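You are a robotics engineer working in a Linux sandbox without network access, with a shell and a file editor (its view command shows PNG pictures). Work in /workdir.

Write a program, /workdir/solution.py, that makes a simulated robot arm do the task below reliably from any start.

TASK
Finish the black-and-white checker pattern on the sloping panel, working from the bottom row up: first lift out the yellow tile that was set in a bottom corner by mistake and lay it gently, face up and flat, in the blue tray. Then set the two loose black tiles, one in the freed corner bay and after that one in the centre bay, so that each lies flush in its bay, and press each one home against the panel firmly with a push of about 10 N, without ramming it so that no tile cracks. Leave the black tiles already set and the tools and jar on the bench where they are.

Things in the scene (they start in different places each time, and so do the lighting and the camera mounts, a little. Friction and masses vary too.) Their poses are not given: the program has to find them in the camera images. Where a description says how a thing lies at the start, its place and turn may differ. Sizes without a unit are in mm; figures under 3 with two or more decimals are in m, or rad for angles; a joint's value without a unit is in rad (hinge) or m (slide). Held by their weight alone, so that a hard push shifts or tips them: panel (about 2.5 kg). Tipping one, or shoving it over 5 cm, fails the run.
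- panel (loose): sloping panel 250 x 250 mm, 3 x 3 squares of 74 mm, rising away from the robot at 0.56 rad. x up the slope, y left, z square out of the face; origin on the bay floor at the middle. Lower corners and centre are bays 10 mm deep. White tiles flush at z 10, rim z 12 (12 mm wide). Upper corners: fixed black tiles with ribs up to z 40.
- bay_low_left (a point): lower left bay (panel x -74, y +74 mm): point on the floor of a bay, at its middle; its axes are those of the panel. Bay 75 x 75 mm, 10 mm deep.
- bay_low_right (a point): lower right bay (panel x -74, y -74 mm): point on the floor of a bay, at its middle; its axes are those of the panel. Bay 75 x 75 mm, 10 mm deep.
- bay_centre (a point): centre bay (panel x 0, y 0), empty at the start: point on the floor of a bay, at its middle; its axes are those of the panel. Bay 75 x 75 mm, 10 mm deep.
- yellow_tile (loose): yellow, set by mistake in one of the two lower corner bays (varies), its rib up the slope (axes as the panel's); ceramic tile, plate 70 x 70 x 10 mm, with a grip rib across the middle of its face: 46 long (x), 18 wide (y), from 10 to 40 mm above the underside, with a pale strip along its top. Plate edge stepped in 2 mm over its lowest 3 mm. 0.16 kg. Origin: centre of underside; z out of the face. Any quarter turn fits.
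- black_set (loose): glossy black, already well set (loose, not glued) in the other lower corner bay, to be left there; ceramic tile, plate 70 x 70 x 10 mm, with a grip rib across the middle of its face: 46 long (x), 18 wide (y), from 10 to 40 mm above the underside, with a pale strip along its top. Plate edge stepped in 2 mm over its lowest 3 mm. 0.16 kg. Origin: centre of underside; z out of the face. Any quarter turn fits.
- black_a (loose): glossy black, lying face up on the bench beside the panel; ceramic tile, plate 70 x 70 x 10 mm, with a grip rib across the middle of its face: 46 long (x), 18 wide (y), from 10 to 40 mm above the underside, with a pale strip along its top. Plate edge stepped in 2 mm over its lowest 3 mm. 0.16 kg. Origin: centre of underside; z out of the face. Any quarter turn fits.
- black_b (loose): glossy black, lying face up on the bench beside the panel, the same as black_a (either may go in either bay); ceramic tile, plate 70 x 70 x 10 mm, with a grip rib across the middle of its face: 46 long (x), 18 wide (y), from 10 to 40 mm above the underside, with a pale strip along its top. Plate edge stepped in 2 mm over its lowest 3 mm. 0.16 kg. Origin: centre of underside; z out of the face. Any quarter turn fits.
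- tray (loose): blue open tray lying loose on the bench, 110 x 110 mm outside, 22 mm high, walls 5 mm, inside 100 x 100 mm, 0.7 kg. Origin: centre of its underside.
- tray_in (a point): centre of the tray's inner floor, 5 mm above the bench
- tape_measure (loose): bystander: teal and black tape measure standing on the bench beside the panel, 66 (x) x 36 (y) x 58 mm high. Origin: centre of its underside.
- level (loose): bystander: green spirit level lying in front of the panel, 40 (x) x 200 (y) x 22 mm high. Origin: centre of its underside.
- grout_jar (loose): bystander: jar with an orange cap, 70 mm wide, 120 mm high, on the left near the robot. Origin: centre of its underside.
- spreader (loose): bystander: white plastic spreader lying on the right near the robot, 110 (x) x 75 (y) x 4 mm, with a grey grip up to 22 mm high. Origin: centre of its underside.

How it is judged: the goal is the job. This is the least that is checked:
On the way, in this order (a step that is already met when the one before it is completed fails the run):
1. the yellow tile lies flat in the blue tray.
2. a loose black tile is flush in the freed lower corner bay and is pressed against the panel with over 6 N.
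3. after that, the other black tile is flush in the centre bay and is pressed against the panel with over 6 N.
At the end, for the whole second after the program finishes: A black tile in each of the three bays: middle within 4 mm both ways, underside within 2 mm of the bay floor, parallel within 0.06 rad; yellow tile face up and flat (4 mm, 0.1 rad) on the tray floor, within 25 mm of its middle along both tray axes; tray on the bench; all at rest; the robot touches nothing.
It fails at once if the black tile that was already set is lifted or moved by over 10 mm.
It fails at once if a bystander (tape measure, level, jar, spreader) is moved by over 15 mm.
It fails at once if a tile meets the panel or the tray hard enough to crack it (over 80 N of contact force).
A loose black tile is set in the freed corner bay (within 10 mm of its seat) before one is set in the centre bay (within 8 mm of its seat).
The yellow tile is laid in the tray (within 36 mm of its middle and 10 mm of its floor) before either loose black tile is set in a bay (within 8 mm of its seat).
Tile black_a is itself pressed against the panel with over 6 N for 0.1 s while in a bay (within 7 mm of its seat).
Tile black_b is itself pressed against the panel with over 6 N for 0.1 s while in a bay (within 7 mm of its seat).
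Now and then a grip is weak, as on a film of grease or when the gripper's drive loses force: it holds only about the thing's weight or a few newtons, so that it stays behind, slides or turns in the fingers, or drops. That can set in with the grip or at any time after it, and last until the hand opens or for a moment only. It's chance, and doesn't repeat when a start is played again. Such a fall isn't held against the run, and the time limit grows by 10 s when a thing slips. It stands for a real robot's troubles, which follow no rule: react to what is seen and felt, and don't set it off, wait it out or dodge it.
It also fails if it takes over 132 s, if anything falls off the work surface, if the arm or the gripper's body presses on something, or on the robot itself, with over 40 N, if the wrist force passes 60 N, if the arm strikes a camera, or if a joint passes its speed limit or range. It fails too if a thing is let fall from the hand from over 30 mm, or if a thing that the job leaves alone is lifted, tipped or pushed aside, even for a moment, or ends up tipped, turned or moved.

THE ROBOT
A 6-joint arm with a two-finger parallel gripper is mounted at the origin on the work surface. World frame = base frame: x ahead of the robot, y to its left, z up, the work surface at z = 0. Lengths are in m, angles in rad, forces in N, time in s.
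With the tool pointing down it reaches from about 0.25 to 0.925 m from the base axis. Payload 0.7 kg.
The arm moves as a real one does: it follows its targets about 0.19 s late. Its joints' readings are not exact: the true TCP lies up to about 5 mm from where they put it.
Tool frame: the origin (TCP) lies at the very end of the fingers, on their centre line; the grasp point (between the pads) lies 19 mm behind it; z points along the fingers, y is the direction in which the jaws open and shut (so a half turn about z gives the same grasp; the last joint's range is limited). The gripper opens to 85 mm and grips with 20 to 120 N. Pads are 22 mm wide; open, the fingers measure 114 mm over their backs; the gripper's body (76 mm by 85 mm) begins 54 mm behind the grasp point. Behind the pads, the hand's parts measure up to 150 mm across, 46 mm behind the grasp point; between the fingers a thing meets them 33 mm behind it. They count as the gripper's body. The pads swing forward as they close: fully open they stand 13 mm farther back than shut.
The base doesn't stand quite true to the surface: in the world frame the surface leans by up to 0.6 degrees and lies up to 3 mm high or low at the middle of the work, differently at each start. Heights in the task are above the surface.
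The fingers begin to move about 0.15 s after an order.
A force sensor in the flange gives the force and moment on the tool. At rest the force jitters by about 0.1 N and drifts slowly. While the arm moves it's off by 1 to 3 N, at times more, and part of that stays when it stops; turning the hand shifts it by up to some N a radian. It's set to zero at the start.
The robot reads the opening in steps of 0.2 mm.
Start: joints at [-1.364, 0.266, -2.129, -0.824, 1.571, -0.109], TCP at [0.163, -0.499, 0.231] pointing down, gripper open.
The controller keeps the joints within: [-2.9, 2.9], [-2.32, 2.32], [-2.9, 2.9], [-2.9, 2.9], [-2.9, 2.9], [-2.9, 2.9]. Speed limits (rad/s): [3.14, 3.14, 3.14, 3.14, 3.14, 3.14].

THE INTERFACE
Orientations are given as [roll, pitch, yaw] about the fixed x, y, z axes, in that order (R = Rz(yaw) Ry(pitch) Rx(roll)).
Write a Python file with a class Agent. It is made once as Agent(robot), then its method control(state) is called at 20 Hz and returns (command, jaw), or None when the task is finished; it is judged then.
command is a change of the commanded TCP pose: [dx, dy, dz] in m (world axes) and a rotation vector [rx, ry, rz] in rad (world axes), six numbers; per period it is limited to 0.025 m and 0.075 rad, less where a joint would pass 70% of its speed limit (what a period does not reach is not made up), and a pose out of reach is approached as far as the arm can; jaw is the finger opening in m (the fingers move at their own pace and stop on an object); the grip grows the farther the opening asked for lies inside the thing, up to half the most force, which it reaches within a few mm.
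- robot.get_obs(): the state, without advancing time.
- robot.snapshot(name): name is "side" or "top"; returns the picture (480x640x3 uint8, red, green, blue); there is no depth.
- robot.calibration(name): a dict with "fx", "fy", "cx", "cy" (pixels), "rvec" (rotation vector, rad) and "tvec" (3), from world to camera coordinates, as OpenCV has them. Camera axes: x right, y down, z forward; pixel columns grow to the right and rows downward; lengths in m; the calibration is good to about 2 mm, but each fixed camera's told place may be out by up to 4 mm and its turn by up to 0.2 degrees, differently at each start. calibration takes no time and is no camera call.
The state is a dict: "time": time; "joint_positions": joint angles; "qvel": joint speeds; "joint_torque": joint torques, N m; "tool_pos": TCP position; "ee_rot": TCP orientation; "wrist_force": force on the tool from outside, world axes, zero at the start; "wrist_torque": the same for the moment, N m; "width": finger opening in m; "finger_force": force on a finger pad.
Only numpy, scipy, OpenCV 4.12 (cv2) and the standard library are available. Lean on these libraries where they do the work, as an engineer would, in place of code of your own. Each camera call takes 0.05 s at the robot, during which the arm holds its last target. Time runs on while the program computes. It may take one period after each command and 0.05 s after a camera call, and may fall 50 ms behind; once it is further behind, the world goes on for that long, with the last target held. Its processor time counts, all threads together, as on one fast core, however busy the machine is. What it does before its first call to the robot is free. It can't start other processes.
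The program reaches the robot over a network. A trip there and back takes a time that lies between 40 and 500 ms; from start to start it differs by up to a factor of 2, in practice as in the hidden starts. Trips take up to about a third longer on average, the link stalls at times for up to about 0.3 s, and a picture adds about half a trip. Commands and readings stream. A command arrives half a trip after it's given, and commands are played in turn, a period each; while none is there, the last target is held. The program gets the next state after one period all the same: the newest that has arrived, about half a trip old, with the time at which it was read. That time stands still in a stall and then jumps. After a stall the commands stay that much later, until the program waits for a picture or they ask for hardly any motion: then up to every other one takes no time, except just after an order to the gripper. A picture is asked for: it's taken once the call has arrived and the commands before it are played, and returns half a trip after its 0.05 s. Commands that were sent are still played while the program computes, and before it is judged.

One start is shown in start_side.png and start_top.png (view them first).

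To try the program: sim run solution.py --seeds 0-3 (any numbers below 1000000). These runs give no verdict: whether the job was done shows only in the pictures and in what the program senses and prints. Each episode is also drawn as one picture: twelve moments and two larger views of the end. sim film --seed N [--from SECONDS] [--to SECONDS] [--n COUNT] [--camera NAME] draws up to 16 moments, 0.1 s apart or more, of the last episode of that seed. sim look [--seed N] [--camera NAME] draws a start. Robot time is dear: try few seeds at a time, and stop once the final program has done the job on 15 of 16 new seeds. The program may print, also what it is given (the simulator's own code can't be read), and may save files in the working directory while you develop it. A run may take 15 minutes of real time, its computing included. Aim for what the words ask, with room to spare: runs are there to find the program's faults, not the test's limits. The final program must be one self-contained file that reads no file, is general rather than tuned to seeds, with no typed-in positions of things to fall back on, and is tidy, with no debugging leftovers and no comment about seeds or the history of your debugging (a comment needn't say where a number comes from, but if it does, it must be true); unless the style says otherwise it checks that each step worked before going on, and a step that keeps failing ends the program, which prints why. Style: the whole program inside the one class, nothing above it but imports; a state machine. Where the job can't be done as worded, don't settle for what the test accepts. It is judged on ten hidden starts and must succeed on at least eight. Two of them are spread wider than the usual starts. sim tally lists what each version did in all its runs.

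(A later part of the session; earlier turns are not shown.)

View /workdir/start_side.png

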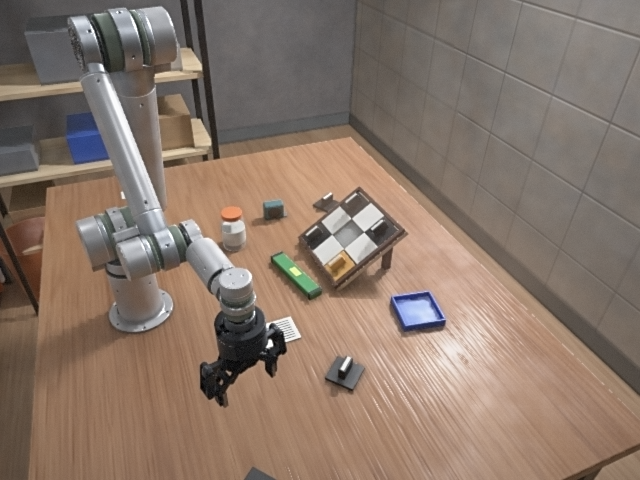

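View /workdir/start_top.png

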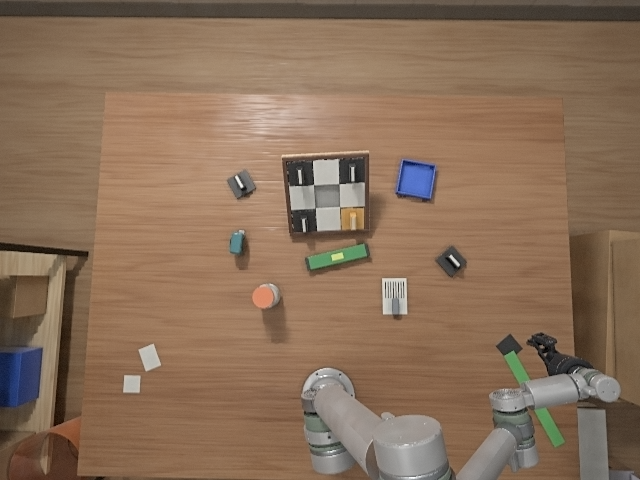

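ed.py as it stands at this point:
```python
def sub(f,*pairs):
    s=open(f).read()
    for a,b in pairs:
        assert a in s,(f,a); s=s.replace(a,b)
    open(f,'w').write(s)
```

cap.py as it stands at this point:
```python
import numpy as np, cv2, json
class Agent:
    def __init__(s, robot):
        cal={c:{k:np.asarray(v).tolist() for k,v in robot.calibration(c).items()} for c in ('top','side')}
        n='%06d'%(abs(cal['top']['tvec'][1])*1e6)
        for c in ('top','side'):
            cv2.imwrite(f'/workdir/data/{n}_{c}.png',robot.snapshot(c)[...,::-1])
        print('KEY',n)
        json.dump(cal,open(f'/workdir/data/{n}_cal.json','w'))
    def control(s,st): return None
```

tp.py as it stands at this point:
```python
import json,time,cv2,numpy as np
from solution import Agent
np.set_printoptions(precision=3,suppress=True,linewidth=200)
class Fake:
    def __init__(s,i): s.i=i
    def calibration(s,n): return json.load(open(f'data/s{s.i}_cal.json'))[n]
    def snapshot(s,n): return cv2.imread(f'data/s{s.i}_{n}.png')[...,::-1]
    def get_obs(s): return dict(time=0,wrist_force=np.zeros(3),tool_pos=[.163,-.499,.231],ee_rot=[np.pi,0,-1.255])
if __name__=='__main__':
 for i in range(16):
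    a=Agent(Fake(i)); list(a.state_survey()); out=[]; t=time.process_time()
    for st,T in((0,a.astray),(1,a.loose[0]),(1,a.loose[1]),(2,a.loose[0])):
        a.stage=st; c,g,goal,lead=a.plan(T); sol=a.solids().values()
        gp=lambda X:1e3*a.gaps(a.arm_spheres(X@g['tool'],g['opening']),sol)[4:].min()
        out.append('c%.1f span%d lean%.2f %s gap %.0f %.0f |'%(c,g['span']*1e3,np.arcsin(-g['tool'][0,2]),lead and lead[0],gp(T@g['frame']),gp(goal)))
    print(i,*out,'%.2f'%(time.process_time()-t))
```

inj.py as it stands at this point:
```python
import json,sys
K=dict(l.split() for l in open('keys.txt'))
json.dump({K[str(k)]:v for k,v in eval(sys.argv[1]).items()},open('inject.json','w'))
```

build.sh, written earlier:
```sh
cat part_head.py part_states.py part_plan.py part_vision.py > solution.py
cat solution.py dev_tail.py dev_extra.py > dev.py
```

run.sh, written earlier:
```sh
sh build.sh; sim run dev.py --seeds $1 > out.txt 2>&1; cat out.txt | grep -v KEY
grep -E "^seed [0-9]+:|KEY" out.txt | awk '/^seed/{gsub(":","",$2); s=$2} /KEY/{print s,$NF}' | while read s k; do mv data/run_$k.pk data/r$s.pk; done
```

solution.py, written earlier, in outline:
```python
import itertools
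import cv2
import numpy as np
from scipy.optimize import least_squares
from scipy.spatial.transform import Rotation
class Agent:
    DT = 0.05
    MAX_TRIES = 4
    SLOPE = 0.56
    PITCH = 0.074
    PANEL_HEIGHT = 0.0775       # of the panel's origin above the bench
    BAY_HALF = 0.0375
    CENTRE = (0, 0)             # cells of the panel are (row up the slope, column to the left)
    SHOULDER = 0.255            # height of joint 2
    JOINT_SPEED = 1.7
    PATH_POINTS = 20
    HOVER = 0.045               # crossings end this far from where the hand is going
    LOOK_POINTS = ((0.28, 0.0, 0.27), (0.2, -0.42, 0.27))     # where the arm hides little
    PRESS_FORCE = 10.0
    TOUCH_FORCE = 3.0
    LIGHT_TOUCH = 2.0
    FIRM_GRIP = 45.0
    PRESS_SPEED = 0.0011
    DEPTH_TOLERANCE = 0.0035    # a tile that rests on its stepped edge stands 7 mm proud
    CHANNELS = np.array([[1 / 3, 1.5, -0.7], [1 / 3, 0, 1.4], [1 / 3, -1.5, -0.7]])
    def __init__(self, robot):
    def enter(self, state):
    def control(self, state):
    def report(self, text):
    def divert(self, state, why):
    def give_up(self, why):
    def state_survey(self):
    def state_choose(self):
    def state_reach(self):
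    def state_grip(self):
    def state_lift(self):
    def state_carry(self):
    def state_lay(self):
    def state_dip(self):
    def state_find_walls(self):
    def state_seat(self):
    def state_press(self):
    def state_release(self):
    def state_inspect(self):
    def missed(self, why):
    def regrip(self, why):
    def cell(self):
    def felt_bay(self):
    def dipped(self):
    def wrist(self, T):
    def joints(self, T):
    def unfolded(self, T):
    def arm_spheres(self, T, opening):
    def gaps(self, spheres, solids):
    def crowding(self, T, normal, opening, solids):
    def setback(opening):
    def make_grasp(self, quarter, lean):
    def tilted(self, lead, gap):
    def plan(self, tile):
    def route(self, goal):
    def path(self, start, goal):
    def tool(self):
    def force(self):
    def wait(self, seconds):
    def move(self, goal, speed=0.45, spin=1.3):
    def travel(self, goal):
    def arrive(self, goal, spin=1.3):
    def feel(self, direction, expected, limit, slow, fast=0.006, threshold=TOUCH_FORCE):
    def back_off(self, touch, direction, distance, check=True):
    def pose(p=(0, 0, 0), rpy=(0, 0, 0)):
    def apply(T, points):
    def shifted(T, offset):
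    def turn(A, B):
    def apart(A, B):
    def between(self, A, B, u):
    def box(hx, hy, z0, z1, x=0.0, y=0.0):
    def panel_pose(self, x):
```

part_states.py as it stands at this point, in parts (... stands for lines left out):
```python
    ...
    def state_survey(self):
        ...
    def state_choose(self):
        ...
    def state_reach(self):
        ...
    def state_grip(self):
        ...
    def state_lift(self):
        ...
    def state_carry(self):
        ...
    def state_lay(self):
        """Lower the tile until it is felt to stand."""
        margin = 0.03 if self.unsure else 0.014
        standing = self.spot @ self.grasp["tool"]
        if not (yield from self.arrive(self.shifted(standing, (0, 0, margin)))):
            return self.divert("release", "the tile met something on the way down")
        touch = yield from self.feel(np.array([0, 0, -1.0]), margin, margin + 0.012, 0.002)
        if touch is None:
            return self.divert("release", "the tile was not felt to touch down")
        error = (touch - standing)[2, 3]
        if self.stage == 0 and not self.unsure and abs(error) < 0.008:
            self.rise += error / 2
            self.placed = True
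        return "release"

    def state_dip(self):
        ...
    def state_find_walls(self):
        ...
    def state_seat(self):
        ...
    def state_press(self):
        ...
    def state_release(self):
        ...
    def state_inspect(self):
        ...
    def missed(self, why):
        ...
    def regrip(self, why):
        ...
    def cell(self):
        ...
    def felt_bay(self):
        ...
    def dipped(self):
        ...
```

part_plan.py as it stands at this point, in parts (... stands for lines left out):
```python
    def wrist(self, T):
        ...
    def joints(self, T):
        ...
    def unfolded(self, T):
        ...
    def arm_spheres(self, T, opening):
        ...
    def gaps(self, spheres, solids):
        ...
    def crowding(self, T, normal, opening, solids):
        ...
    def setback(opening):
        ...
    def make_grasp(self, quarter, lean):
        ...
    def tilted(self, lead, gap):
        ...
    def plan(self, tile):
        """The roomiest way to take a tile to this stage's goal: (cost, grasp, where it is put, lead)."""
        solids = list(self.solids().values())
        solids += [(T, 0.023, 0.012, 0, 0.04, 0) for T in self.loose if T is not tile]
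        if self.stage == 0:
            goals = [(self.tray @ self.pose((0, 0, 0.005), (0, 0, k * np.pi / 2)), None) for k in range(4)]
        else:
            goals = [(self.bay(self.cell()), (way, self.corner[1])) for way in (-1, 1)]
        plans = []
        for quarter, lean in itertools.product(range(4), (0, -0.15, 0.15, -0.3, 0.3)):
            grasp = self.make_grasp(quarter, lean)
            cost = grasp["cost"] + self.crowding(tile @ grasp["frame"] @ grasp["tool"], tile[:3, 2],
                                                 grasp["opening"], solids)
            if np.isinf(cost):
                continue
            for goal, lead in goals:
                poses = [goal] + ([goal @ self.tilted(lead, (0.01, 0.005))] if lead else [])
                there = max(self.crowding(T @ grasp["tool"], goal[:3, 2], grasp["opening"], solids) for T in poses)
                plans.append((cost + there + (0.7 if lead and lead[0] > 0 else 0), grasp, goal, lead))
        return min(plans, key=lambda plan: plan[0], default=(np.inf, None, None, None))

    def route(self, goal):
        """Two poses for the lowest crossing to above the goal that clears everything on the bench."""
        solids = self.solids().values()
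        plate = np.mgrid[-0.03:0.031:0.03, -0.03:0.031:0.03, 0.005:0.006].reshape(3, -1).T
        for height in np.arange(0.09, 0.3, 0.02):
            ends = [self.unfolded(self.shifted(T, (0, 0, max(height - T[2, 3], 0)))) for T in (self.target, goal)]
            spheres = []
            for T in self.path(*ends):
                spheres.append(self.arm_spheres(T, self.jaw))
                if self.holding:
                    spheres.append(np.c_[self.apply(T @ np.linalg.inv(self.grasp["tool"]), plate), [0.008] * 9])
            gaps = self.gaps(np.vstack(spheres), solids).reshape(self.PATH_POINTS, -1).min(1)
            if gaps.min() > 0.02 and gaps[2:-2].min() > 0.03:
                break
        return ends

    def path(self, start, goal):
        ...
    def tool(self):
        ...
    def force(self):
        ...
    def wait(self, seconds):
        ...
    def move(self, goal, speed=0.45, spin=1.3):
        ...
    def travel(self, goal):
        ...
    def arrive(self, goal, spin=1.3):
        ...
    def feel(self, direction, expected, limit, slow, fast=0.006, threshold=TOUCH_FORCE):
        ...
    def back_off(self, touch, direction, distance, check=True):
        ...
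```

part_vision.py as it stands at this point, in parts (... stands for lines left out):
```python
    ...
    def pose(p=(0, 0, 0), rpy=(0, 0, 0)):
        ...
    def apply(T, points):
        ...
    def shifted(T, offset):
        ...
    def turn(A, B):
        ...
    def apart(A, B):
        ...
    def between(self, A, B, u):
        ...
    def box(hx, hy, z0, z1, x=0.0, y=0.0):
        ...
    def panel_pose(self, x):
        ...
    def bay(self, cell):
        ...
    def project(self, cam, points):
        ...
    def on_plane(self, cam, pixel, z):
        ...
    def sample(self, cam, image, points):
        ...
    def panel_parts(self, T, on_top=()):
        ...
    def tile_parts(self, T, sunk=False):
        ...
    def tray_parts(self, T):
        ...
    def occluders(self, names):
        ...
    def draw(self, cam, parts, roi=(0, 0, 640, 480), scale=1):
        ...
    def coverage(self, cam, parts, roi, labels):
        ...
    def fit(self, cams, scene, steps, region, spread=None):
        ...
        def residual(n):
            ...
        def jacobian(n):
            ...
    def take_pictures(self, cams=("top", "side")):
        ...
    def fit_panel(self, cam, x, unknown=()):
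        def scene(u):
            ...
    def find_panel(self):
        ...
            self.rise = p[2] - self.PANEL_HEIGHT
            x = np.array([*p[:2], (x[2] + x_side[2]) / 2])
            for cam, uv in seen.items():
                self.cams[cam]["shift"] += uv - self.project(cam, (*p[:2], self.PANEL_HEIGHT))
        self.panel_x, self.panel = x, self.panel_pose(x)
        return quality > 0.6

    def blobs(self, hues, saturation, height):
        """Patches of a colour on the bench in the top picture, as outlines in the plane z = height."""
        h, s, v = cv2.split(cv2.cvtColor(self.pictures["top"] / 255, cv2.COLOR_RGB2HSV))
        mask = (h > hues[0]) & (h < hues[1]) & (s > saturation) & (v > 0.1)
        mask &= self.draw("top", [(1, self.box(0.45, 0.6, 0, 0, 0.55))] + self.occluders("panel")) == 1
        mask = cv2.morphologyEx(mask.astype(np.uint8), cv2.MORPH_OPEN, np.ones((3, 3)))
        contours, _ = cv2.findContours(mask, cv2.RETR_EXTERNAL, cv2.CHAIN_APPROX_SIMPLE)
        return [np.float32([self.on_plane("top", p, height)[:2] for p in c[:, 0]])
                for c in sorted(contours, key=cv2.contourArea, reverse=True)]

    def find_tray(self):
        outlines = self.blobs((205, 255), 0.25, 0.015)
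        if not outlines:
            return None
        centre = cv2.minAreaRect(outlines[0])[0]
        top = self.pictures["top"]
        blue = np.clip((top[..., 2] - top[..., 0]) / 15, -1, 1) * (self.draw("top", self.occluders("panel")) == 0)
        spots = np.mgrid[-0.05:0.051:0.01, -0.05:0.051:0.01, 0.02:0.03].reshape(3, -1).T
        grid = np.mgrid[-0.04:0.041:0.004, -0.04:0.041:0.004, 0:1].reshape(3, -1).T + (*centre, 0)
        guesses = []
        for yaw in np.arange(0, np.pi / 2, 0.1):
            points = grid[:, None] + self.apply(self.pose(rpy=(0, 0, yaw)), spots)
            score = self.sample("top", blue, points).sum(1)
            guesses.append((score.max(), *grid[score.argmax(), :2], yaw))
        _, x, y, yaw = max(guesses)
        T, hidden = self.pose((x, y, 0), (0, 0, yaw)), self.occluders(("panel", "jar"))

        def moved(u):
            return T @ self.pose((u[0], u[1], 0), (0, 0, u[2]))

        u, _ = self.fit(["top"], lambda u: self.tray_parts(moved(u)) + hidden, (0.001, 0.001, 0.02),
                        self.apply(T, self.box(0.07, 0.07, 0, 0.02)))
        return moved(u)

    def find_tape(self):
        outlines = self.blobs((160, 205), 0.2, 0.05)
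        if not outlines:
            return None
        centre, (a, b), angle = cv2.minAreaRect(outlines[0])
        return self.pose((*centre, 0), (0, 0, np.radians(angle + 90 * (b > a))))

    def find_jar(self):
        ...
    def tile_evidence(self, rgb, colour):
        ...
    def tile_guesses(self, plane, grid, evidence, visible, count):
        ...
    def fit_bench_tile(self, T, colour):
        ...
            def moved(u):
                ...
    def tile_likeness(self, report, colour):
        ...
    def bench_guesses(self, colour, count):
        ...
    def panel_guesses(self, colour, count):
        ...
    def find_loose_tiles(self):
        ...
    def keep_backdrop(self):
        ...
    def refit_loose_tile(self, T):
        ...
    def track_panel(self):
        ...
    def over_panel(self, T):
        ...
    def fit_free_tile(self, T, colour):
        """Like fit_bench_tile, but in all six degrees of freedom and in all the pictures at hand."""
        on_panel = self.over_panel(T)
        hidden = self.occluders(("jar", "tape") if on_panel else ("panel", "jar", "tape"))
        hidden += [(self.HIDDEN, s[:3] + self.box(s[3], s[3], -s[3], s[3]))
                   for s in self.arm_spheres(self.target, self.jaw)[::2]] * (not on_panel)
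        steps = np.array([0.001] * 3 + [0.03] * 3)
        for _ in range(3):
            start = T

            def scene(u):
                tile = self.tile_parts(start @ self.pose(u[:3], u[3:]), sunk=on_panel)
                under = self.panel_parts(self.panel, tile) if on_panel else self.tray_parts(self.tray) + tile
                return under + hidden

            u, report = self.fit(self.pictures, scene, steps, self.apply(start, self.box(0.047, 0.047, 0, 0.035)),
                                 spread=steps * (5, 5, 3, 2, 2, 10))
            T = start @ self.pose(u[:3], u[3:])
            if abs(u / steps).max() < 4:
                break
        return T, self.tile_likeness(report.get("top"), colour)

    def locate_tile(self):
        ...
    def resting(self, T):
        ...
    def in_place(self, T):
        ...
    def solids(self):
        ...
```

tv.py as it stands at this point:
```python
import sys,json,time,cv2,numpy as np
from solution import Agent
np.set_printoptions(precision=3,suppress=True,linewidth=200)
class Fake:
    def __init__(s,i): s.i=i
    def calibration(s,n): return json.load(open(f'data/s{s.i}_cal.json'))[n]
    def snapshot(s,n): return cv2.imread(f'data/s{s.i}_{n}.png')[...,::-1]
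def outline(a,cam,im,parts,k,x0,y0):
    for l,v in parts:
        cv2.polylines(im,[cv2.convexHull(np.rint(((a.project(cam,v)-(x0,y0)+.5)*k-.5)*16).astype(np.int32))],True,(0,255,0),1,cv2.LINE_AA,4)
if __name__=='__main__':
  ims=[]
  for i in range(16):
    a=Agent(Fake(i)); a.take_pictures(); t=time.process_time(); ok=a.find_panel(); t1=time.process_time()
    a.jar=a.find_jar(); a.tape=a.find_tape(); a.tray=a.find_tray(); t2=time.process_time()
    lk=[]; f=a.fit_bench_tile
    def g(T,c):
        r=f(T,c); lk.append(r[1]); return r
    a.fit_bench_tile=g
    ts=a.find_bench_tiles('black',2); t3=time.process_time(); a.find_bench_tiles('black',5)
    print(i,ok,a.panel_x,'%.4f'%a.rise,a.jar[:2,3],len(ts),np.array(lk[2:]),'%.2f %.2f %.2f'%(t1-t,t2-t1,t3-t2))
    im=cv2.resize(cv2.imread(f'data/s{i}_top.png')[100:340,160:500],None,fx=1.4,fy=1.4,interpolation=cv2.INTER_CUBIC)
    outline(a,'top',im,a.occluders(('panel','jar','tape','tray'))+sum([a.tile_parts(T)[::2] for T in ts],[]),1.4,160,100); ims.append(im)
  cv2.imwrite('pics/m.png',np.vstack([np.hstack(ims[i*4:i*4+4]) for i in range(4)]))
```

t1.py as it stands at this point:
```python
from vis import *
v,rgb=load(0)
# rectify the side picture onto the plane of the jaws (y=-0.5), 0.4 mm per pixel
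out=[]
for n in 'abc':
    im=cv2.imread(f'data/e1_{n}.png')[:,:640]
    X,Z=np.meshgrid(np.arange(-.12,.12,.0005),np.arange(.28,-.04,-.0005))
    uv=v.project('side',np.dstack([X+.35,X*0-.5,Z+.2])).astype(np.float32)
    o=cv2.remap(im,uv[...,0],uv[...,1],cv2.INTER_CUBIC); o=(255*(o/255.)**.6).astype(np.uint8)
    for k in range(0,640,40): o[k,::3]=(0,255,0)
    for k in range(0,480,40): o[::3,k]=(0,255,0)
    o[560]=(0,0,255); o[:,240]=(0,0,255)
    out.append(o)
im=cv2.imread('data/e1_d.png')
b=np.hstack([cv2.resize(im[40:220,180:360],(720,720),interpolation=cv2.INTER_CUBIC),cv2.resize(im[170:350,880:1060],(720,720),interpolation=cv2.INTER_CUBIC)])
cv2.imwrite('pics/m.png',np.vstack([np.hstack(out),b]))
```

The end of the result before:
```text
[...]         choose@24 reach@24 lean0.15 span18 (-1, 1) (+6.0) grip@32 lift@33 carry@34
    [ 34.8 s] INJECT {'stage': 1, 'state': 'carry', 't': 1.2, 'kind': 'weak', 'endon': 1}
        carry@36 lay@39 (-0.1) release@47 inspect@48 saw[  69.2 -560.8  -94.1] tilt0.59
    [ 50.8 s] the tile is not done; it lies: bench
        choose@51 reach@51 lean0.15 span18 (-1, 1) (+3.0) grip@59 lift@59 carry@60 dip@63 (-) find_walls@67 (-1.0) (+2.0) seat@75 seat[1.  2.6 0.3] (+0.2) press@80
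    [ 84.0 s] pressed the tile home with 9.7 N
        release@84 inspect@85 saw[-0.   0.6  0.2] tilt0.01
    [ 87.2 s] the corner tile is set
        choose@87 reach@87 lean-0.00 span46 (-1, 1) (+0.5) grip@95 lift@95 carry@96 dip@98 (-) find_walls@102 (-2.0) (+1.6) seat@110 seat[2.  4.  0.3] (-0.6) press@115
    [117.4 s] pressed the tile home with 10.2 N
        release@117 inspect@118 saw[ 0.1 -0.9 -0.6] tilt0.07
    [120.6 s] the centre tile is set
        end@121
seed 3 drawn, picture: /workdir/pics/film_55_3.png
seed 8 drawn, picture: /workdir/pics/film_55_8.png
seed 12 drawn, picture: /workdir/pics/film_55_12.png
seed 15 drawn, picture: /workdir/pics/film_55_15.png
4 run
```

```bash
cd /workdir; python3 - <<'E'
from ed import sub
sub('part_states.py',('''        touch = yield from self.feel(np.array([0, 0, -1.0]), margin, margin + 0.012, 0.002)''','''        touch = yield from self.feel(down, margin, margin + 0.012, 0.003 if self.stage else 0.002)'''),
 ('''        margin = 0.03 if''','''        down, margin = np.array([0, 0, -1.0]), 0.03 if'''),
 ('''        """Lower the tile until it is felt to stand."""''','''        """Lower the tile until it is felt to stand. A black one that stands as it did is gripped anew."""'''),
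 ('''        if self.stage == 0 and not self.unsure and''','''        if self.stage > 0 and error < 0.002 and self.tries < self.MAX_TRIES:
            self.tries += 1
            self.holding = self.unsure = False
            self.jaw, self.picked, self.lies = self.grasp["opening"], self.home, "bench"
            yield from self.back_off(touch, down, -error)
            return "grip"
        if self.stage == 0 and not self.unsure and'''))
sub('part_plan.py',('''        solids = self.solids().values()
        plate =''','''        if np.linalg.norm((goal - self.target)[:2, 3]) < 0.02:
            return []
        solids = self.solids().values()
        plate ='''),("Two poses for the lowest","Via poses for the lowest"))
sub('part_vision.py',("spread=steps * (5, 5, 3, 2, 2, 10))","spread=steps * ((5, 5, 0.3, 0.3, 0.3, 10) if self.placed else (5, 5, 3, 2, 2, 10)))"))
E
sh build.sh
sim run cap.py --seeds 16-55 | grep -E "^seed [0-9]+:|KEY" | paste - - | awk '{gsub(":","",$2); print $2,$NF}' > k2.txt; while read s k; do for x in cal.json top.png side.png; do mv data/${k}_$x data/s${s}_$x; done; done < k2.txt; cat k2.txt >> keys.txt
cat > ts.py <<'E'
from tp import *
from tv import outline
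import sys
ims=[]
for i in range(int(sys.argv[1]),int(sys.argv[2])):
    a=Agent(Fake(i)); list(a.state_survey()); out=[]
    if a.seen is None: print(i,'FAIL',len(a.loose),a.tray is None)
    else:
      for st,T in((0,a.seen),(1,a.loose[0]),(1,a.loose[1])):
        a.stage=st; c,g,goal,lead=a.plan(T); sol=a.solids().values()
        gp=lambda X:1e3*a.gaps(a.arm_spheres(X@g['tool'],g['opening']),sol)[4:].min()
        out.append('c%.1f s%d l%.2f %s g%.0f/%.0f|'%(c,g['span']*1e3,np.arcsin(-g['tool'][0,2]),lead and lead[0],gp(T@g['frame']),gp(goal)))
      a.backdrop={}
      print(i,a.panel_x,a.side_agrees,a.jar is not None,a.tape is not None,['%.2f'%a.fit_bench_tile(T,'black')[1] for T in a.loose],*out)
    im=cv2.resize(cv2.imread(f'data/s{i}_top.png')[100:340,160:500],None,fx=1.1,fy=1.1,interpolation=cv2.INTER_CUBIC)
    outline(a,'top',im,a.occluders(('panel','jar','tape','tray'))+sum([a.tile_parts(T)[::2] for T in a.loose],[]),1.1,160,100); cv2.putText(im,str(i),(5,20),0,.6,(255,255,255)); ims.append(im)
cv2.imwrite('pics/m.png',np.vstack([np.hstack(ims[i*5:i*5+5]) for i in range(len(ims)//5)]))
E
export OMP_NUM_THREADS=1 OPENBLAS_NUM_THREADS=1; python3 ts.py 16 56
```

View /workdir/pics/m.png

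```text
16 [ 0.505  0.111 -0.06 ] True True True ['0.93', '0.85'] c0.1 s18 l-0.00 None g23/29| c0.7 s18 l0.15 -1 g75/35| c0.8 s18 l0.15 -1 g20/35|
17 [ 0.627  0.029 -0.053] True True True ['0.92', '0.92'] c0.1 s18 l-0.00 None g34/29| c0.1 s18 l-0.00 -1 g66/34| c0.0 s18 l-0.00 -1 g62/34|
18 [ 0.497 -0.097 -0.162] True True True ['0.92', '0.91'] c0.7 s18 l0.15 None g35/30| c1.4 s18 l0.15 1 g121/35| c1.4 s18 l0.15 1 g49/35|
19 [ 0.687 -0.052 -0.173] True True True ['0.94', '0.88'] c0.0 s18 l-0.00 None g34/29| c0.0 s18 l-0.00 -1 g65/34| c0.2 s18 l-0.00 -1 g38/34|
20 [ 0.555 -0.114  0.016] True True True ['0.92', '0.83'] c0.1 s18 l-0.00 None g34/28| c0.1 s18 l-0.00 -1 g116/34| c0.2 s18 l-0.00 -1 g105/34|
21 [ 0.651 -0.106 -0.165] True True True ['0.93', '0.92'] c0.1 s18 l-0.00 None g34/29| c0.1 s18 l-0.00 -1 g83/34| c0.1 s18 l-0.00 -1 g83/34|
22 [0.536 0.024 0.06 ] True True True ['0.88', '0.81'] c0.7 s18 l0.15 None g35/30| c0.6 s18 l0.15 -1 g94/35| c0.7 s18 l0.15 -1 g88/35|
23 [ 0.518 -0.    -0.152] True True True ['0.88', '0.79'] c1.3 s18 l0.30 None g35/30| c1.9 s18 l0.30 1 g59/35| c2.0 s18 l0.30 1 g185/35|
24 [ 0.562 -0.1    0.003] True True True ['0.81', '0.77'] c0.0 s18 l-0.00 None g34/29| c0.9 s18 l-0.00 1 g71/34| c0.8 s18 l-0.00 1 g136/34|
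25 [ 0.612 -0.123 -0.052] True True True ['0.90', '0.86'] c0.0 s18 l-0.00 None g34/25| c0.1 s18 l-0.00 -1 g151/34| c0.1 s18 l-0.00 -1 g96/34|
26 [0.662 0.025 0.088] True True True ['0.93', '0.93'] c0.0 s18 l-0.00 None g33/29| c0.4 s18 l-0.00 -1 g80/33| c0.4 s18 l-0.00 -1 g76/33|
27 [ 0.535 -0.101 -0.07 ] True True True ['0.87', '0.87'] c0.6 s18 l0.15 None g35/30| c1.3 s18 l0.30 -1 g73/35| c3.8 s46 l0.30 -1 g23/33|
28 [ 0.511  0.075 -0.185] True True True ['0.90', '0.81'] c1.3 s18 l0.30 None g35/30| c2.0 s18 l0.30 1 g87/35| c2.0 s18 l0.30 1 g42/35|
29 [ 0.521 -0.074 -0.092] True True True ['0.87', '0.84'] c0.6 s18 l0.15 None g35/30| c1.3 s18 l0.30 -1 g23/35| c1.3 s18 l0.30 -1 g82/35|
30 [0.704 0.066 0.042] True True True ['0.89', '0.83'] c0.7 s18 l0.15 None g35/30| c1.3 s18 l0.30 -1 g35/35| c1.2 s18 l0.30 -1 g91/35|
31 [ 0.551 -0.061 -0.008] True True True ['0.92', '0.90'] c0.6 s18 l0.15 None g35/30| c1.3 s18 l0.30 -1 g202/35| c1.2 s18 l0.30 -1 g130/35|
32 [ 0.707 -0.027 -0.068] True True True ['0.92', '0.91'] c0.0 s18 l-0.00 None g34/29| c0.1 s18 l-0.00 -1 g137/34| c0.0 s18 l-0.00 -1 g124/34|
33 [ 0.507 -0.098 -0.1  ] True True True ['0.92', '0.89'] c0.7 s18 l0.15 None g35/30| c0.8 s18 l0.15 -1 g82/35| c0.8 s18 l0.15 -1 g47/35|
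34 [0.604 0.124 0.057] True True False ['0.91', '0.84'] c0.0 s18 l-0.00 None g34/29| c0.7 s18 l0.15 -1 g107/35| c0.8 s18 l0.15 -1 g323/35|
35 [ 0.529 -0.041  0.177] True True True ['0.93', '0.88'] c0.7 s18 l0.15 None g35/30| c1.4 s18 l0.15 1 g47/35| c1.5 s18 l0.15 1 g44/35|
36 [ 0.653 -0.05  -0.037] True True True ['0.89', '0.85'] c0.0 s18 l-0.00 None g34/29| c0.1 s18 l-0.00 -1 g79/34| c0.0 s18 l-0.00 -1 g44/34|
37 [0.683 0.072 0.085] True True True ['0.91', '0.89'] c0.0 s18 l-0.00 None g34/29| c0.1 s18 l-0.00 -1 g107/34| c0.1 s18 l-0.00 -1 g41/34|
38 [ 0.535 -0.118  0.057] True True False ['0.89', '0.89'] c0.6 s18 l0.15 None g35/30| c1.3 s18 l0.30 -1 g140/35| c1.3 s18 l0.30 -1 g141/35|
39 [ 0.659 -0.065 -0.077] True True True ['0.91', '0.87'] c0.0 s18 l-0.00 None g34/29| c0.1 s18 l-0.00 -1 g79/34| c0.1 s18 l-0.00 -1 g47/34|
40 [ 0.64  -0.069 -0.176] True True True ['0.90', '0.90'] c0.1 s18 l-0.00 None g34/29| c0.1 s18 l-0.00 -1 g105/34| c0.2 s18 l-0.00 -1 g70/34|
41 [ 0.587 -0.     0.136] True True True ['0.92', '0.91'] c0.1 s18 l-0.00 None g34/29| c0.2 s18 l-0.00 -1 g19/34| c0.1 s18 l-0.00 -1 g46/34|
42 [ 0.659 -0.091  0.079] True True True ['0.86', '0.85'] c0.1 s18 l-0.00 None g34/29| c0.2 s18 l-0.00 -1 g48/34| c0.1 s18 l-0.00 -1 g45/34|
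43 [ 0.562 -0.13   0.139] True True True ['0.92', '0.91'] c0.1 s18 l-0.00 None g34/29| c0.8 s18 l-0.00 1 g95/34| c0.8 s18 l-0.00 1 g53/34|
44 [ 0.653 -0.031  0.194] True True True ['0.88', '0.85'] c0.0 s18 l-0.00 None g34/29| c0.0 s18 l-0.00 -1 g65/34| c0.1 s18 l-0.00 -1 g74/34|
45 [ 0.685 -0.041  0.131] True True True ['0.91', '0.86'] c0.0 s18 l-0.00 None g34/29| c0.1 s18 l-0.00 -1 g89/34| c0.2 s18 l-0.00 -1 g62/34|
46 [ 0.613 -0.089  0.054] True True True ['0.92', '0.89'] c0.1 s18 l-0.00 None g34/29| c0.2 s18 l-0.00 -1 g139/34| c0.1 s18 l-0.00 -1 g86/34|
47 [ 0.598 -0.077 -0.159] True True True ['0.92', '0.89'] c0.0 s18 l-0.00 None g34/29| c0.1 s18 l-0.00 -1 g87/34| c0.1 s18 l-0.00 -1 g121/34|
48 [ 0.63  -0.069  0.08 ] True True True ['0.86', '0.85'] c0.1 s18 l-0.00 None g34/29| c0.1 s18 l-0.00 -1 g70/34| c0.2 s18 l-0.00 -1 g84/34|
49 [0.523 0.098 0.046] True True True ['0.90', '0.82'] c0.7 s18 l0.15 None g35/30| c1.4 s18 l0.30 -1 g57/35| c1.3 s18 l0.30 -1 g40/35|
50 [0.597 0.114 0.185] True True True ['0.90', '0.87'] c0.0 s18 l-0.00 None g34/29| c0.1 s18 l-0.00 -1 g52/34| c2.3 s18 l-0.15 1 g11/35|
51 [ 0.601 -0.125 -0.108] True True True ['0.88', '0.82'] c0.1 s18 l-0.00 None g34/29| c0.1 s18 l-0.00 -1 g106/34| c0.1 s18 l-0.00 -1 g76/34|
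52 [ 0.621 -0.034 -0.199] True True True ['0.92', '0.89'] c0.1 s18 l-0.00 None g34/29| c0.1 s18 l-0.00 -1 g69/34| c0.0 s18 l-0.00 -1 g53/34|
53 [0.664 0.049 0.175] True True True ['0.90', '0.89'] c0.1 s18 l-0.00 None g34/29| c0.2 s18 l-0.00 -1 g85/34| c0.1 s18 l-0.00 -1 g104/34|
54 [ 0.599 -0.055  0.033] True True True ['0.91', '0.88'] c0.7 s18 l0.15 None g31/30| c1.3 s18 l0.30 -1 g173/35| c1.3 s18 l0.30 -1 g50/35|
55 [ 0.506 -0.058 -0.105] True True True ['0.87', '0.87'] c0.6 s18 l0.15 None g35/30| c1.4 s18 l0.15 1 g157/35| c1.4 s18 l0.15 1 g49/35|
```

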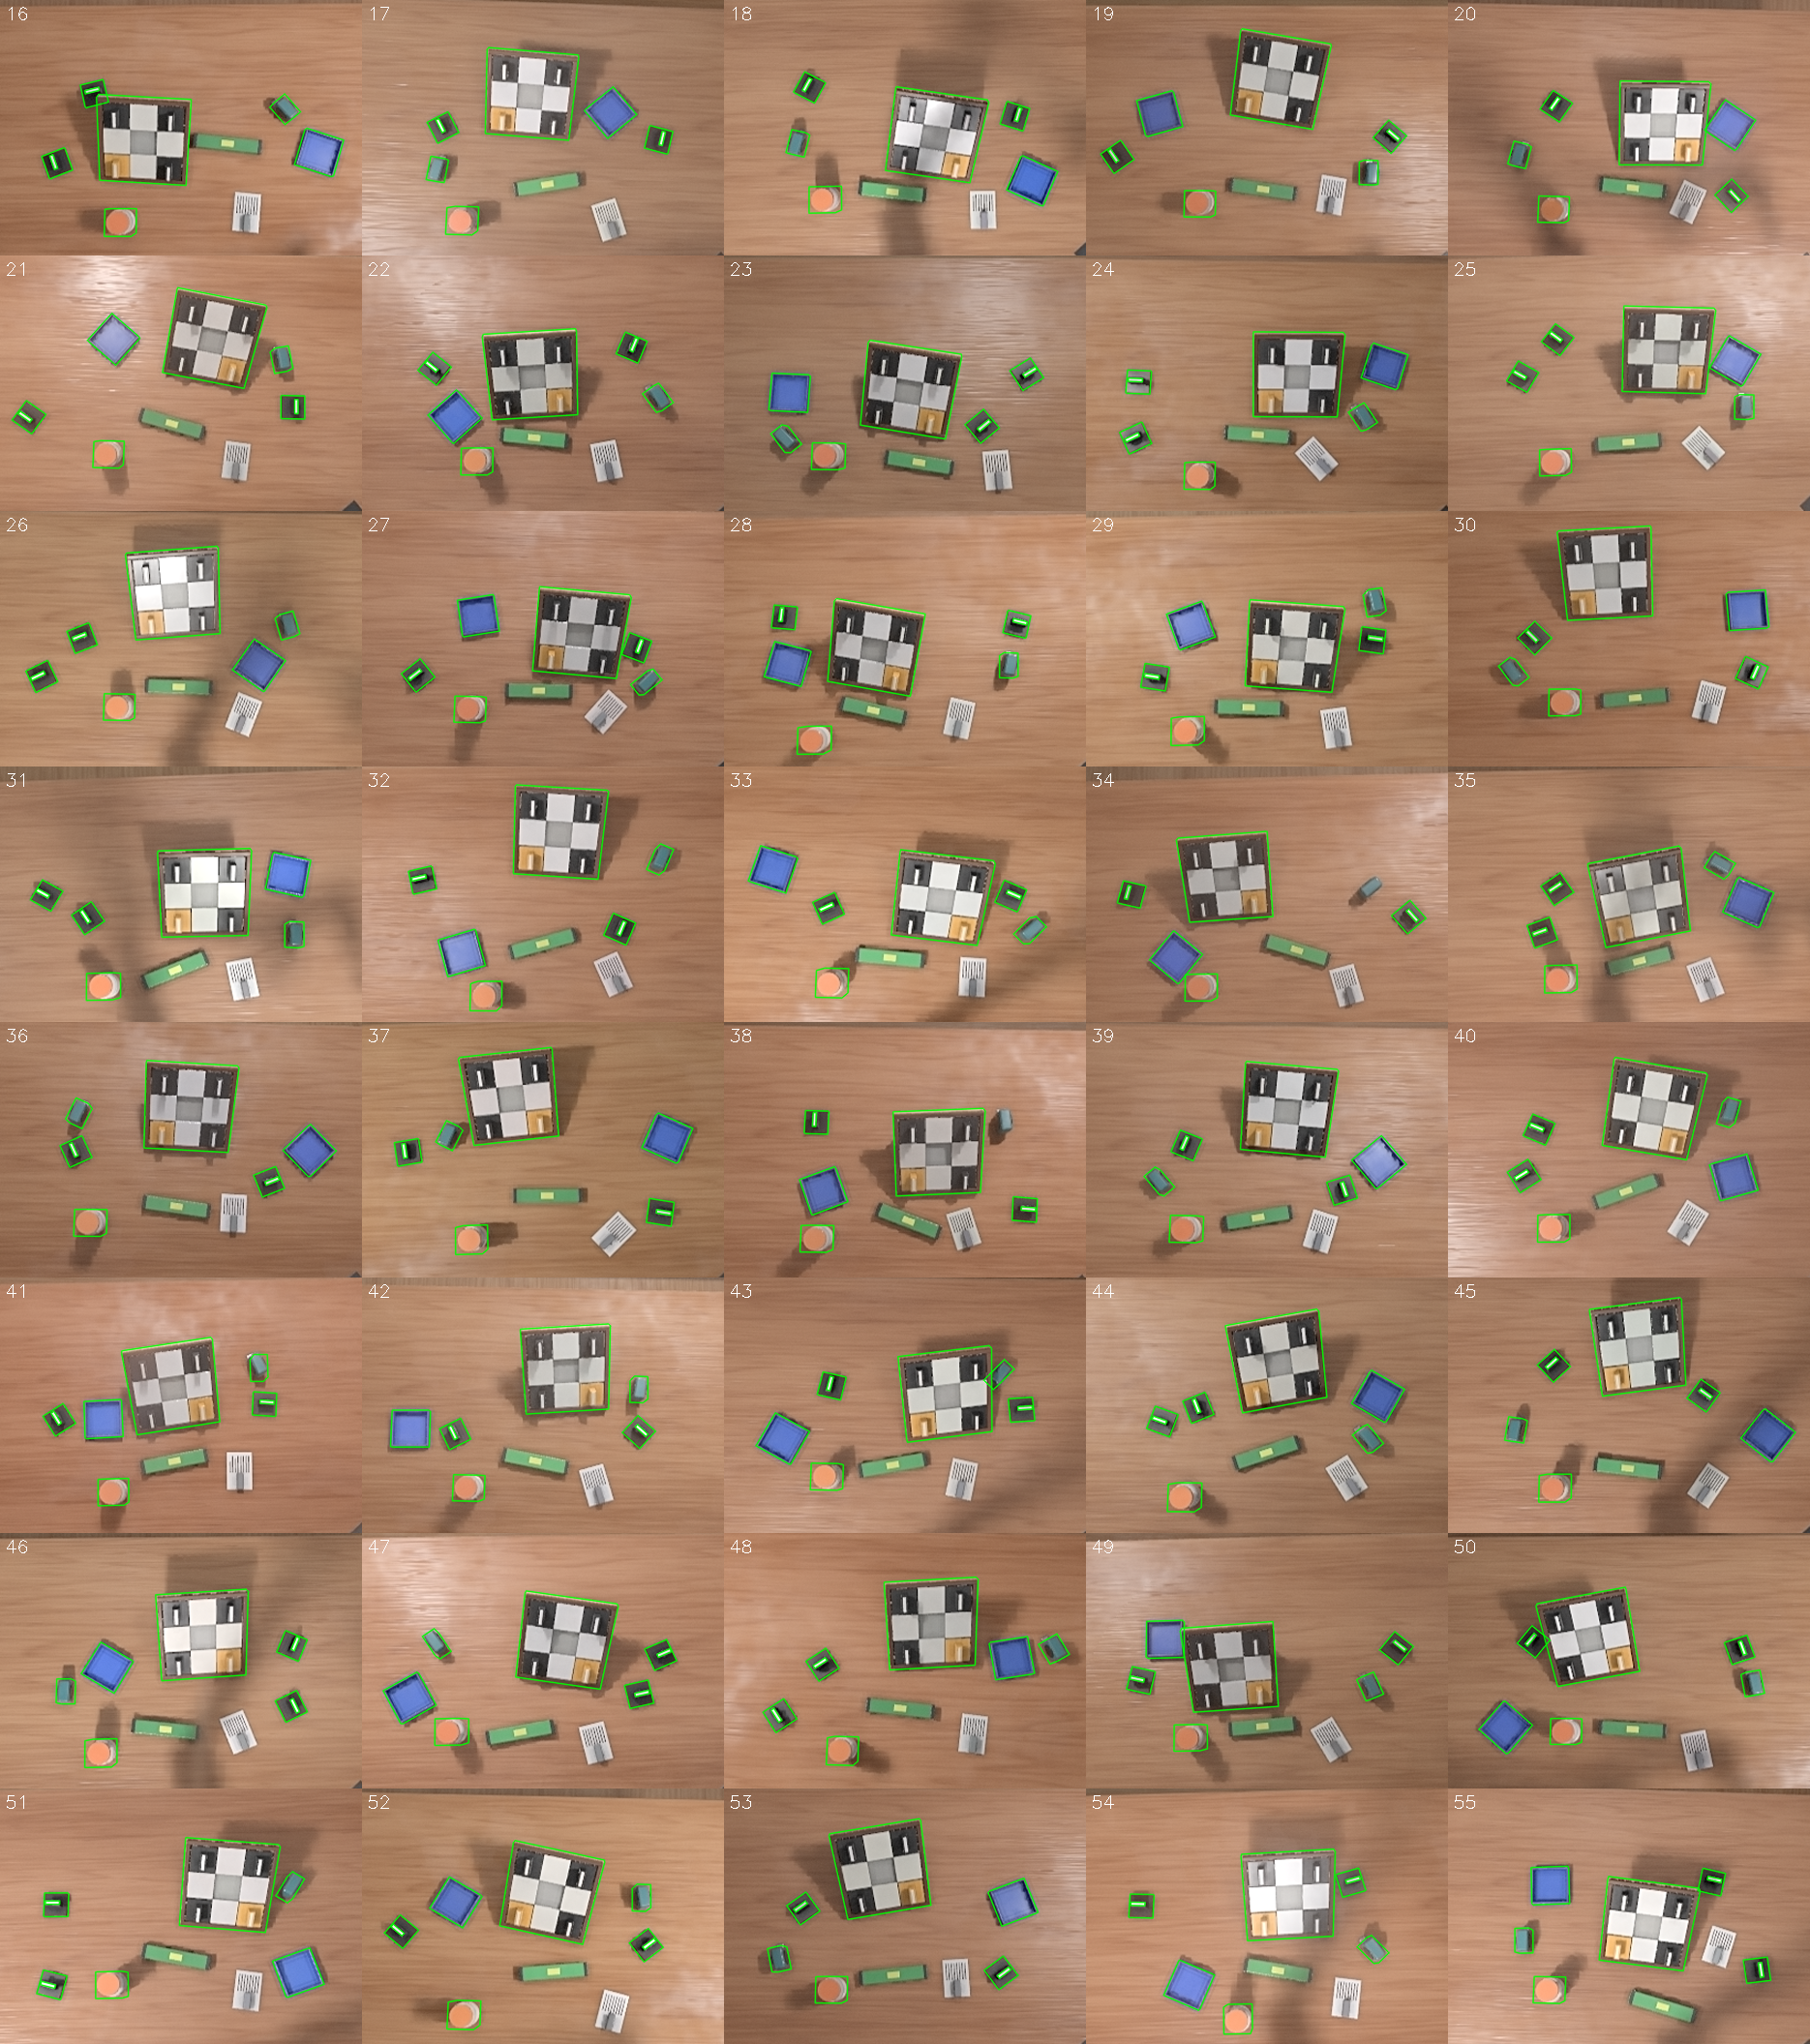

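```bash
cd /workdir; python3 - <<'E'
from ed import sub
sub('part_vision.py',("def blobs(self, hues, saturation, height)","def blobs(self, hues, height)"),("(s > saturation) & (v > 0.1)","(s > 0.08) & (s * v > 0.035)"),
 ("self.blobs((205, 255), 0.25, 0.015)","self.blobs((215, 275), 0.015)"),("self.blobs((160, 205), 0.2, 0.05)","self.blobs((160, 212), 0.05)"))
sub('part_plan.py',("(0, -0.15, 0.15, -0.3, 0.3)","(0, -0.15, 0.15, -0.3, 0.3, 0.45)"),
 ("        for height in np.arange(0.09, 0.3, 0.02):","        lowest = 0.19 if self.jar is None or self.tape is None else 0.09\n        for height in np.arange(lowest, 0.3, 0.02):"))
E
sh build.sh; export OMP_NUM_THREADS=1 OPENBLAS_NUM_THREADS=1; python3 - <<'E'
from tp import *
from solution import Agent
for i in range(56):
    a=Agent(Fake(i)); list(a.state_survey())
    top=a.pictures['top']; b=a.blobs((160,212),.05); c=a.blobs((215,275),.015)
    ar=lambda b:[int(cv2.contourArea(x)*1e6) for x in b[:2]]
    if a.tape is None or len(b)>1 or len(c)>1 or ar(b)[0]<900: print(i,ar(b),ar(c))
    if i in(23,28,18,5):
        for dx in(-.03,-.06):
            a.panel=a.panel_pose(a.panel_x+(dx,0,0)); a.stage=1; cst,g,goal,lead=a.plan(a.loose[0]); print('  near',i,a.panel[0,3],'%.1f'%cst,np.arcsin(-g['tool'][0,2]),lead)
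E
python3 inj.py "{28:dict(stage=1,state='lift',t=.1,kind='weak')}"; sh run.sh 16,27,28,50 | cut -c1-250
```

```text
  near 5 0.46832629462411113 3.0 0.45 (1, -1)
  near 5 0.43832629462411116 13.9 0.45 (1, -1)
  near 18 0.4673126417413922 2.6 0.45 (1, -1)
  near 18 0.4373126417413922 5.2 0.45 (1, -1)
  near 23 0.4882574082132768 2.5 0.45 (1, -1)
  near 23 0.4582574082132768 8.3 0.45 (1, -1)
  near 28 0.4807444839607422 2.6 0.45 (1, -1)
  near 28 0.45074448396074224 13.2 0.45 (1, -1)
seed 16: ran (128.52 s, 1.46 s of it while the program computed)
  peaks (forces smoothed over 0.04 s; joint_speed as a share of its limit): {'wrist_N': 18.25, 'joint_speed': 0.52}
  printed:
        survey@0
        choose@0 reach@2 lean-0.00 span18 None (-1.4) grip@9 lift@12 carry@13 lay@16 (-2.4) release@20 inspect@20 saw[ -0.6 -10.   -0.1] tilt0.06
    [ 22.9 s] the yellow tile is in the tray
        choose@23 reach@23 lean0.15 span18 (-1, 1) (+2.6) grip@30 lift@31 carry@31 dip@33 (-) find_walls@37 (-0.8) (-1.9) seat@44 seat[0.8 3.5 2.2] (+0.4) press@50
    [ 52.3 s] pressed the tile home with 10.6 N
        release@52 inspect@53 saw[-2.2  0.4 -0.2] tilt0.01
    [ 55.5 s] the corner tile is set
        choose@56 reach@56 lean0.15 span18 (-1, 1) (+1.2) grip@63 lift@64
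    [ 64.0 s] the grip has weakened
        carry@64 lay@64
    [ 64.7 s] the tile slipped out of the fingers
        release@65 inspect@66 saw[  84.4  166.8 -145.1] tilt0.59
    [ 69.2 s] the tile is not done; it lies: bench
        choose@69 reach@69 lean0.15 span18 (-1, 1) (+0.6) grip@77 lift@77
    [ 77.9 s] the grip has weakened
        carry@78 lay@78 (+0.0) grip@86 lift@87 carry@88
    [ 88.0 s] the grip has weakened
    [ 88.2 s] the tile slipped out of the fingers
        release@88 inspect@89 saw[  83.3  164.  -147.6] tilt0.59
    [ 92.3 s] the tile is not done; it lies: bench
        choose@92 reach@93 lean0.15 span18 (-1, 1) (+0.3) grip@100 lift@101 carry@101 dip@105 (-) find_walls@108 (+4.6) (+1.0) seat@118 seat[-4.7  4.4  2.2] (-0.2) press@123
    [124.1 s] pressed the tile home with 9.9 N
        release@124 inspect@125 saw[-0.7  0.2  0.3] tilt0.04
    [127.0 s] the centre tile is set
        end@127
seed 27: ran (102.93 s, 1.43 s of it while the program computed)
  peaks (forces smoothed over 0.04 s; joint_speed as a share of its limit): {'wrist_N': 19.43, 'joint_speed': 0.53}
  printed:
        survey@0
        choose@0 reach@2 lean0.15 span18 None (-2.3) grip@9 lift@12 carry@13 lay@16 (-2.1) release@20 inspect@21 saw[ 0.9 -2.6 -0.2] tilt0.00
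    [ 23.4 s] the yellow tile is in the tray
        choose@23 reach@24 lean0.30 span18 (-1, 1) (-0.4) grip@30 lift@31
    [ 31.0 s] the grip has weakened
        carry@31 lay@31
    [ 31.8 s] the tile slipped out of the fingers
        release@32 inspect@33 saw[-97.3 393.4  18.6] tilt0.60
    [ 35.8 s] the tile is not done; it lies: bench
        choose@36 reach@36 lean0.30 span18 (-1, 1) (-0.2) grip@43 lift@44 carry@44 dip@47 (-) find_walls@51 (-1.3) (+1.0) seat@58 seat[1.1 4.4 2.6] (-0.1) press@64
    [ 65.4 s] pressed the tile home with 10.3 N
        release@65 inspect@66 saw[-0.9  1.4  0.1] tilt0.01
    [ 68.5 s] the corner tile is set
        choose@68 reach@69 lean-0.00 span46 (-1, 1) (+2.4) grip@77 lift@78 carry@78 dip@81 (-) find_walls@85 (-3.9) (+0.5) seat@92 seat[3.8 5.  2.6] (-1.5) press@97
    [ 98.0 s] pressed the tile home with 8.9 N
        release@98 inspect@99 saw[-2.   3.3  0. ] tilt0.03
    [101.3 s] the centre tile is set
        end@101
seed 28: ran (113.76 s, 1.54 s of it while the program computed)
  peaks (forces smoothed over 0.04 s; joint_speed as a share of its limit): {'wrist_N': 17.17, 'joint_speed': 0.52}
  printed:
        survey@0
        choose@0 reach@2 lean0.30 span18 None (-1.5) grip@8 lift@11
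    [ 11.0 s] the grip has weakened
        carry@12
    [ 12.3 s] the tile slipped out of the fingers
        release@12 inspect@13 saw[  42.8 -327.5   31.8] tilt0.57
    [ 15.6 s] the tile is not done; it lies: bay
        choose@16 reach@16 lean0.30 span18 None (+0.1) grip@22 lift@25 carry@26 lay@28 (-1.4) release@33 inspect@34 saw[ 0.8  4.2 -1.2] tilt0.01
    [ 36.0 s] the yellow tile is in the tray
        choose@36 reach@36 lean0.30 span18 (1, -1) (-1.4) grip@42 lift@43
    [ 43.0 s] INJECT {'stage': 1, 'state': 'lift', 't': 0.1, 'kind': 'weak'}
        carry@43 lay@44
    [ 43.9 s] the tile slipped out of the fingers
        release@44 inspect@45 saw[ 82.1 376.2 -99.4] tilt0.57
    [ 47.6 s] the tile is not done; it lies: bench
        choose@48 reach@48 lean0.30 span18 (1, -1) (-0.7) grip@54 lift@55 carry@55 dip@58 (-) find_walls@62 (+0.9) (+1.2) seat@69 seat[ 2.8 -1.2  1.7] (+0.8) press@76
    [ 76.9 s] pressed the tile home with 9.4 N
        release@77 inspect@78
    [ 80.0 s] the panel has shifted by 1.6 mm
        saw[ 0.2 -0.7 -1.3] tilt0.01
    [ 80.0 s] the corner tile is set
        choose@80 reach@80 lean0.15 span18 (-1, -1) (+0.6) grip@87 lift@88 carry@88 dip@92 (-) find_walls@95 (-1.9) (+0.1) seat@102 seat[ 2.  -1.2  1.7] (-1.1) press@107
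    [109.3 s] pressed the tile home with 12.4 N
        release@109 inspect@110 saw[-1.8  0.2  0.1] tilt0.01
    [112.2 s] the centre tile is set
        end@112
seed 50: ran (108.84 s, 1.82 s of it while the program computed)
  peaks (forces smoothed over 0.04 s; joint_speed as a share of its limit): {'wrist_N': 18.82, 'joint_speed': 0.53}
  printed:
        survey@0
        choose@0 reach@2 lean-0.00 span18 None (+2.6) grip@10 lift@11 carry@12
    [ 13.2 s] the grip has weakened
        lay@15 (-7.6) release@20 inspect@21 saw[-9.4 -4.3  4.6] tilt0.12
    [ 23.7 s] the yellow tile is in the tray
        choose@24 reach@24 lean-0.00 span18 (-1, -1) (+1.7) grip@31 lift@32 carry@32 dip@34 (-) find_walls@38 (+3.6) (+1.0) seat@47 seat[-3.5  7.5 -3.6] (-0.6) press@52
    [ 52.8 s] pressed the tile home with 10.4 N
        release@53 inspect@54 saw[-2.9 -0.4 -0.1] tilt0.01
    [ 56.2 s] the corner tile is set
        choose@56 reach@56 lean-0.15 span18 (-1, -1) (-1.2) grip@62 lift@63 carry@64
    [ 65.3 s] the grip has weakened
        carry@66 lay@68 (-6.0) release@74 inspect@75 saw[-12.8 177.7 -86.8] tilt0.51
    [ 77.8 s] the tile is not done; it lies: bench
        choose@78 reach@78 lean-0.15 span18 (-1, -1) (-0.5) grip@84 lift@85 carry@86 dip@88 (-) find_walls@93 (-7.1) (+0.3) seat@98 seat[ 7.   7.4 -3.6] (-0.3) press@103
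    [104.1 s] pressed the tile home with 9.5 N
        release@104 inspect@105 saw[ 0.5 -0.4 -0.1] tilt0.00
    [107.3 s] the centre tile is set
        end@107
seed 16 drawn, picture: /workdir/pics/film_99_16.png
seed 27 drawn, picture: /workdir/pics/film_99_27.png
seed 28 drawn, picture: /workdir/pics/film_99_28.png
seed 50 drawn, picture: /workdir/pics/film_99_50.png
4 run
```

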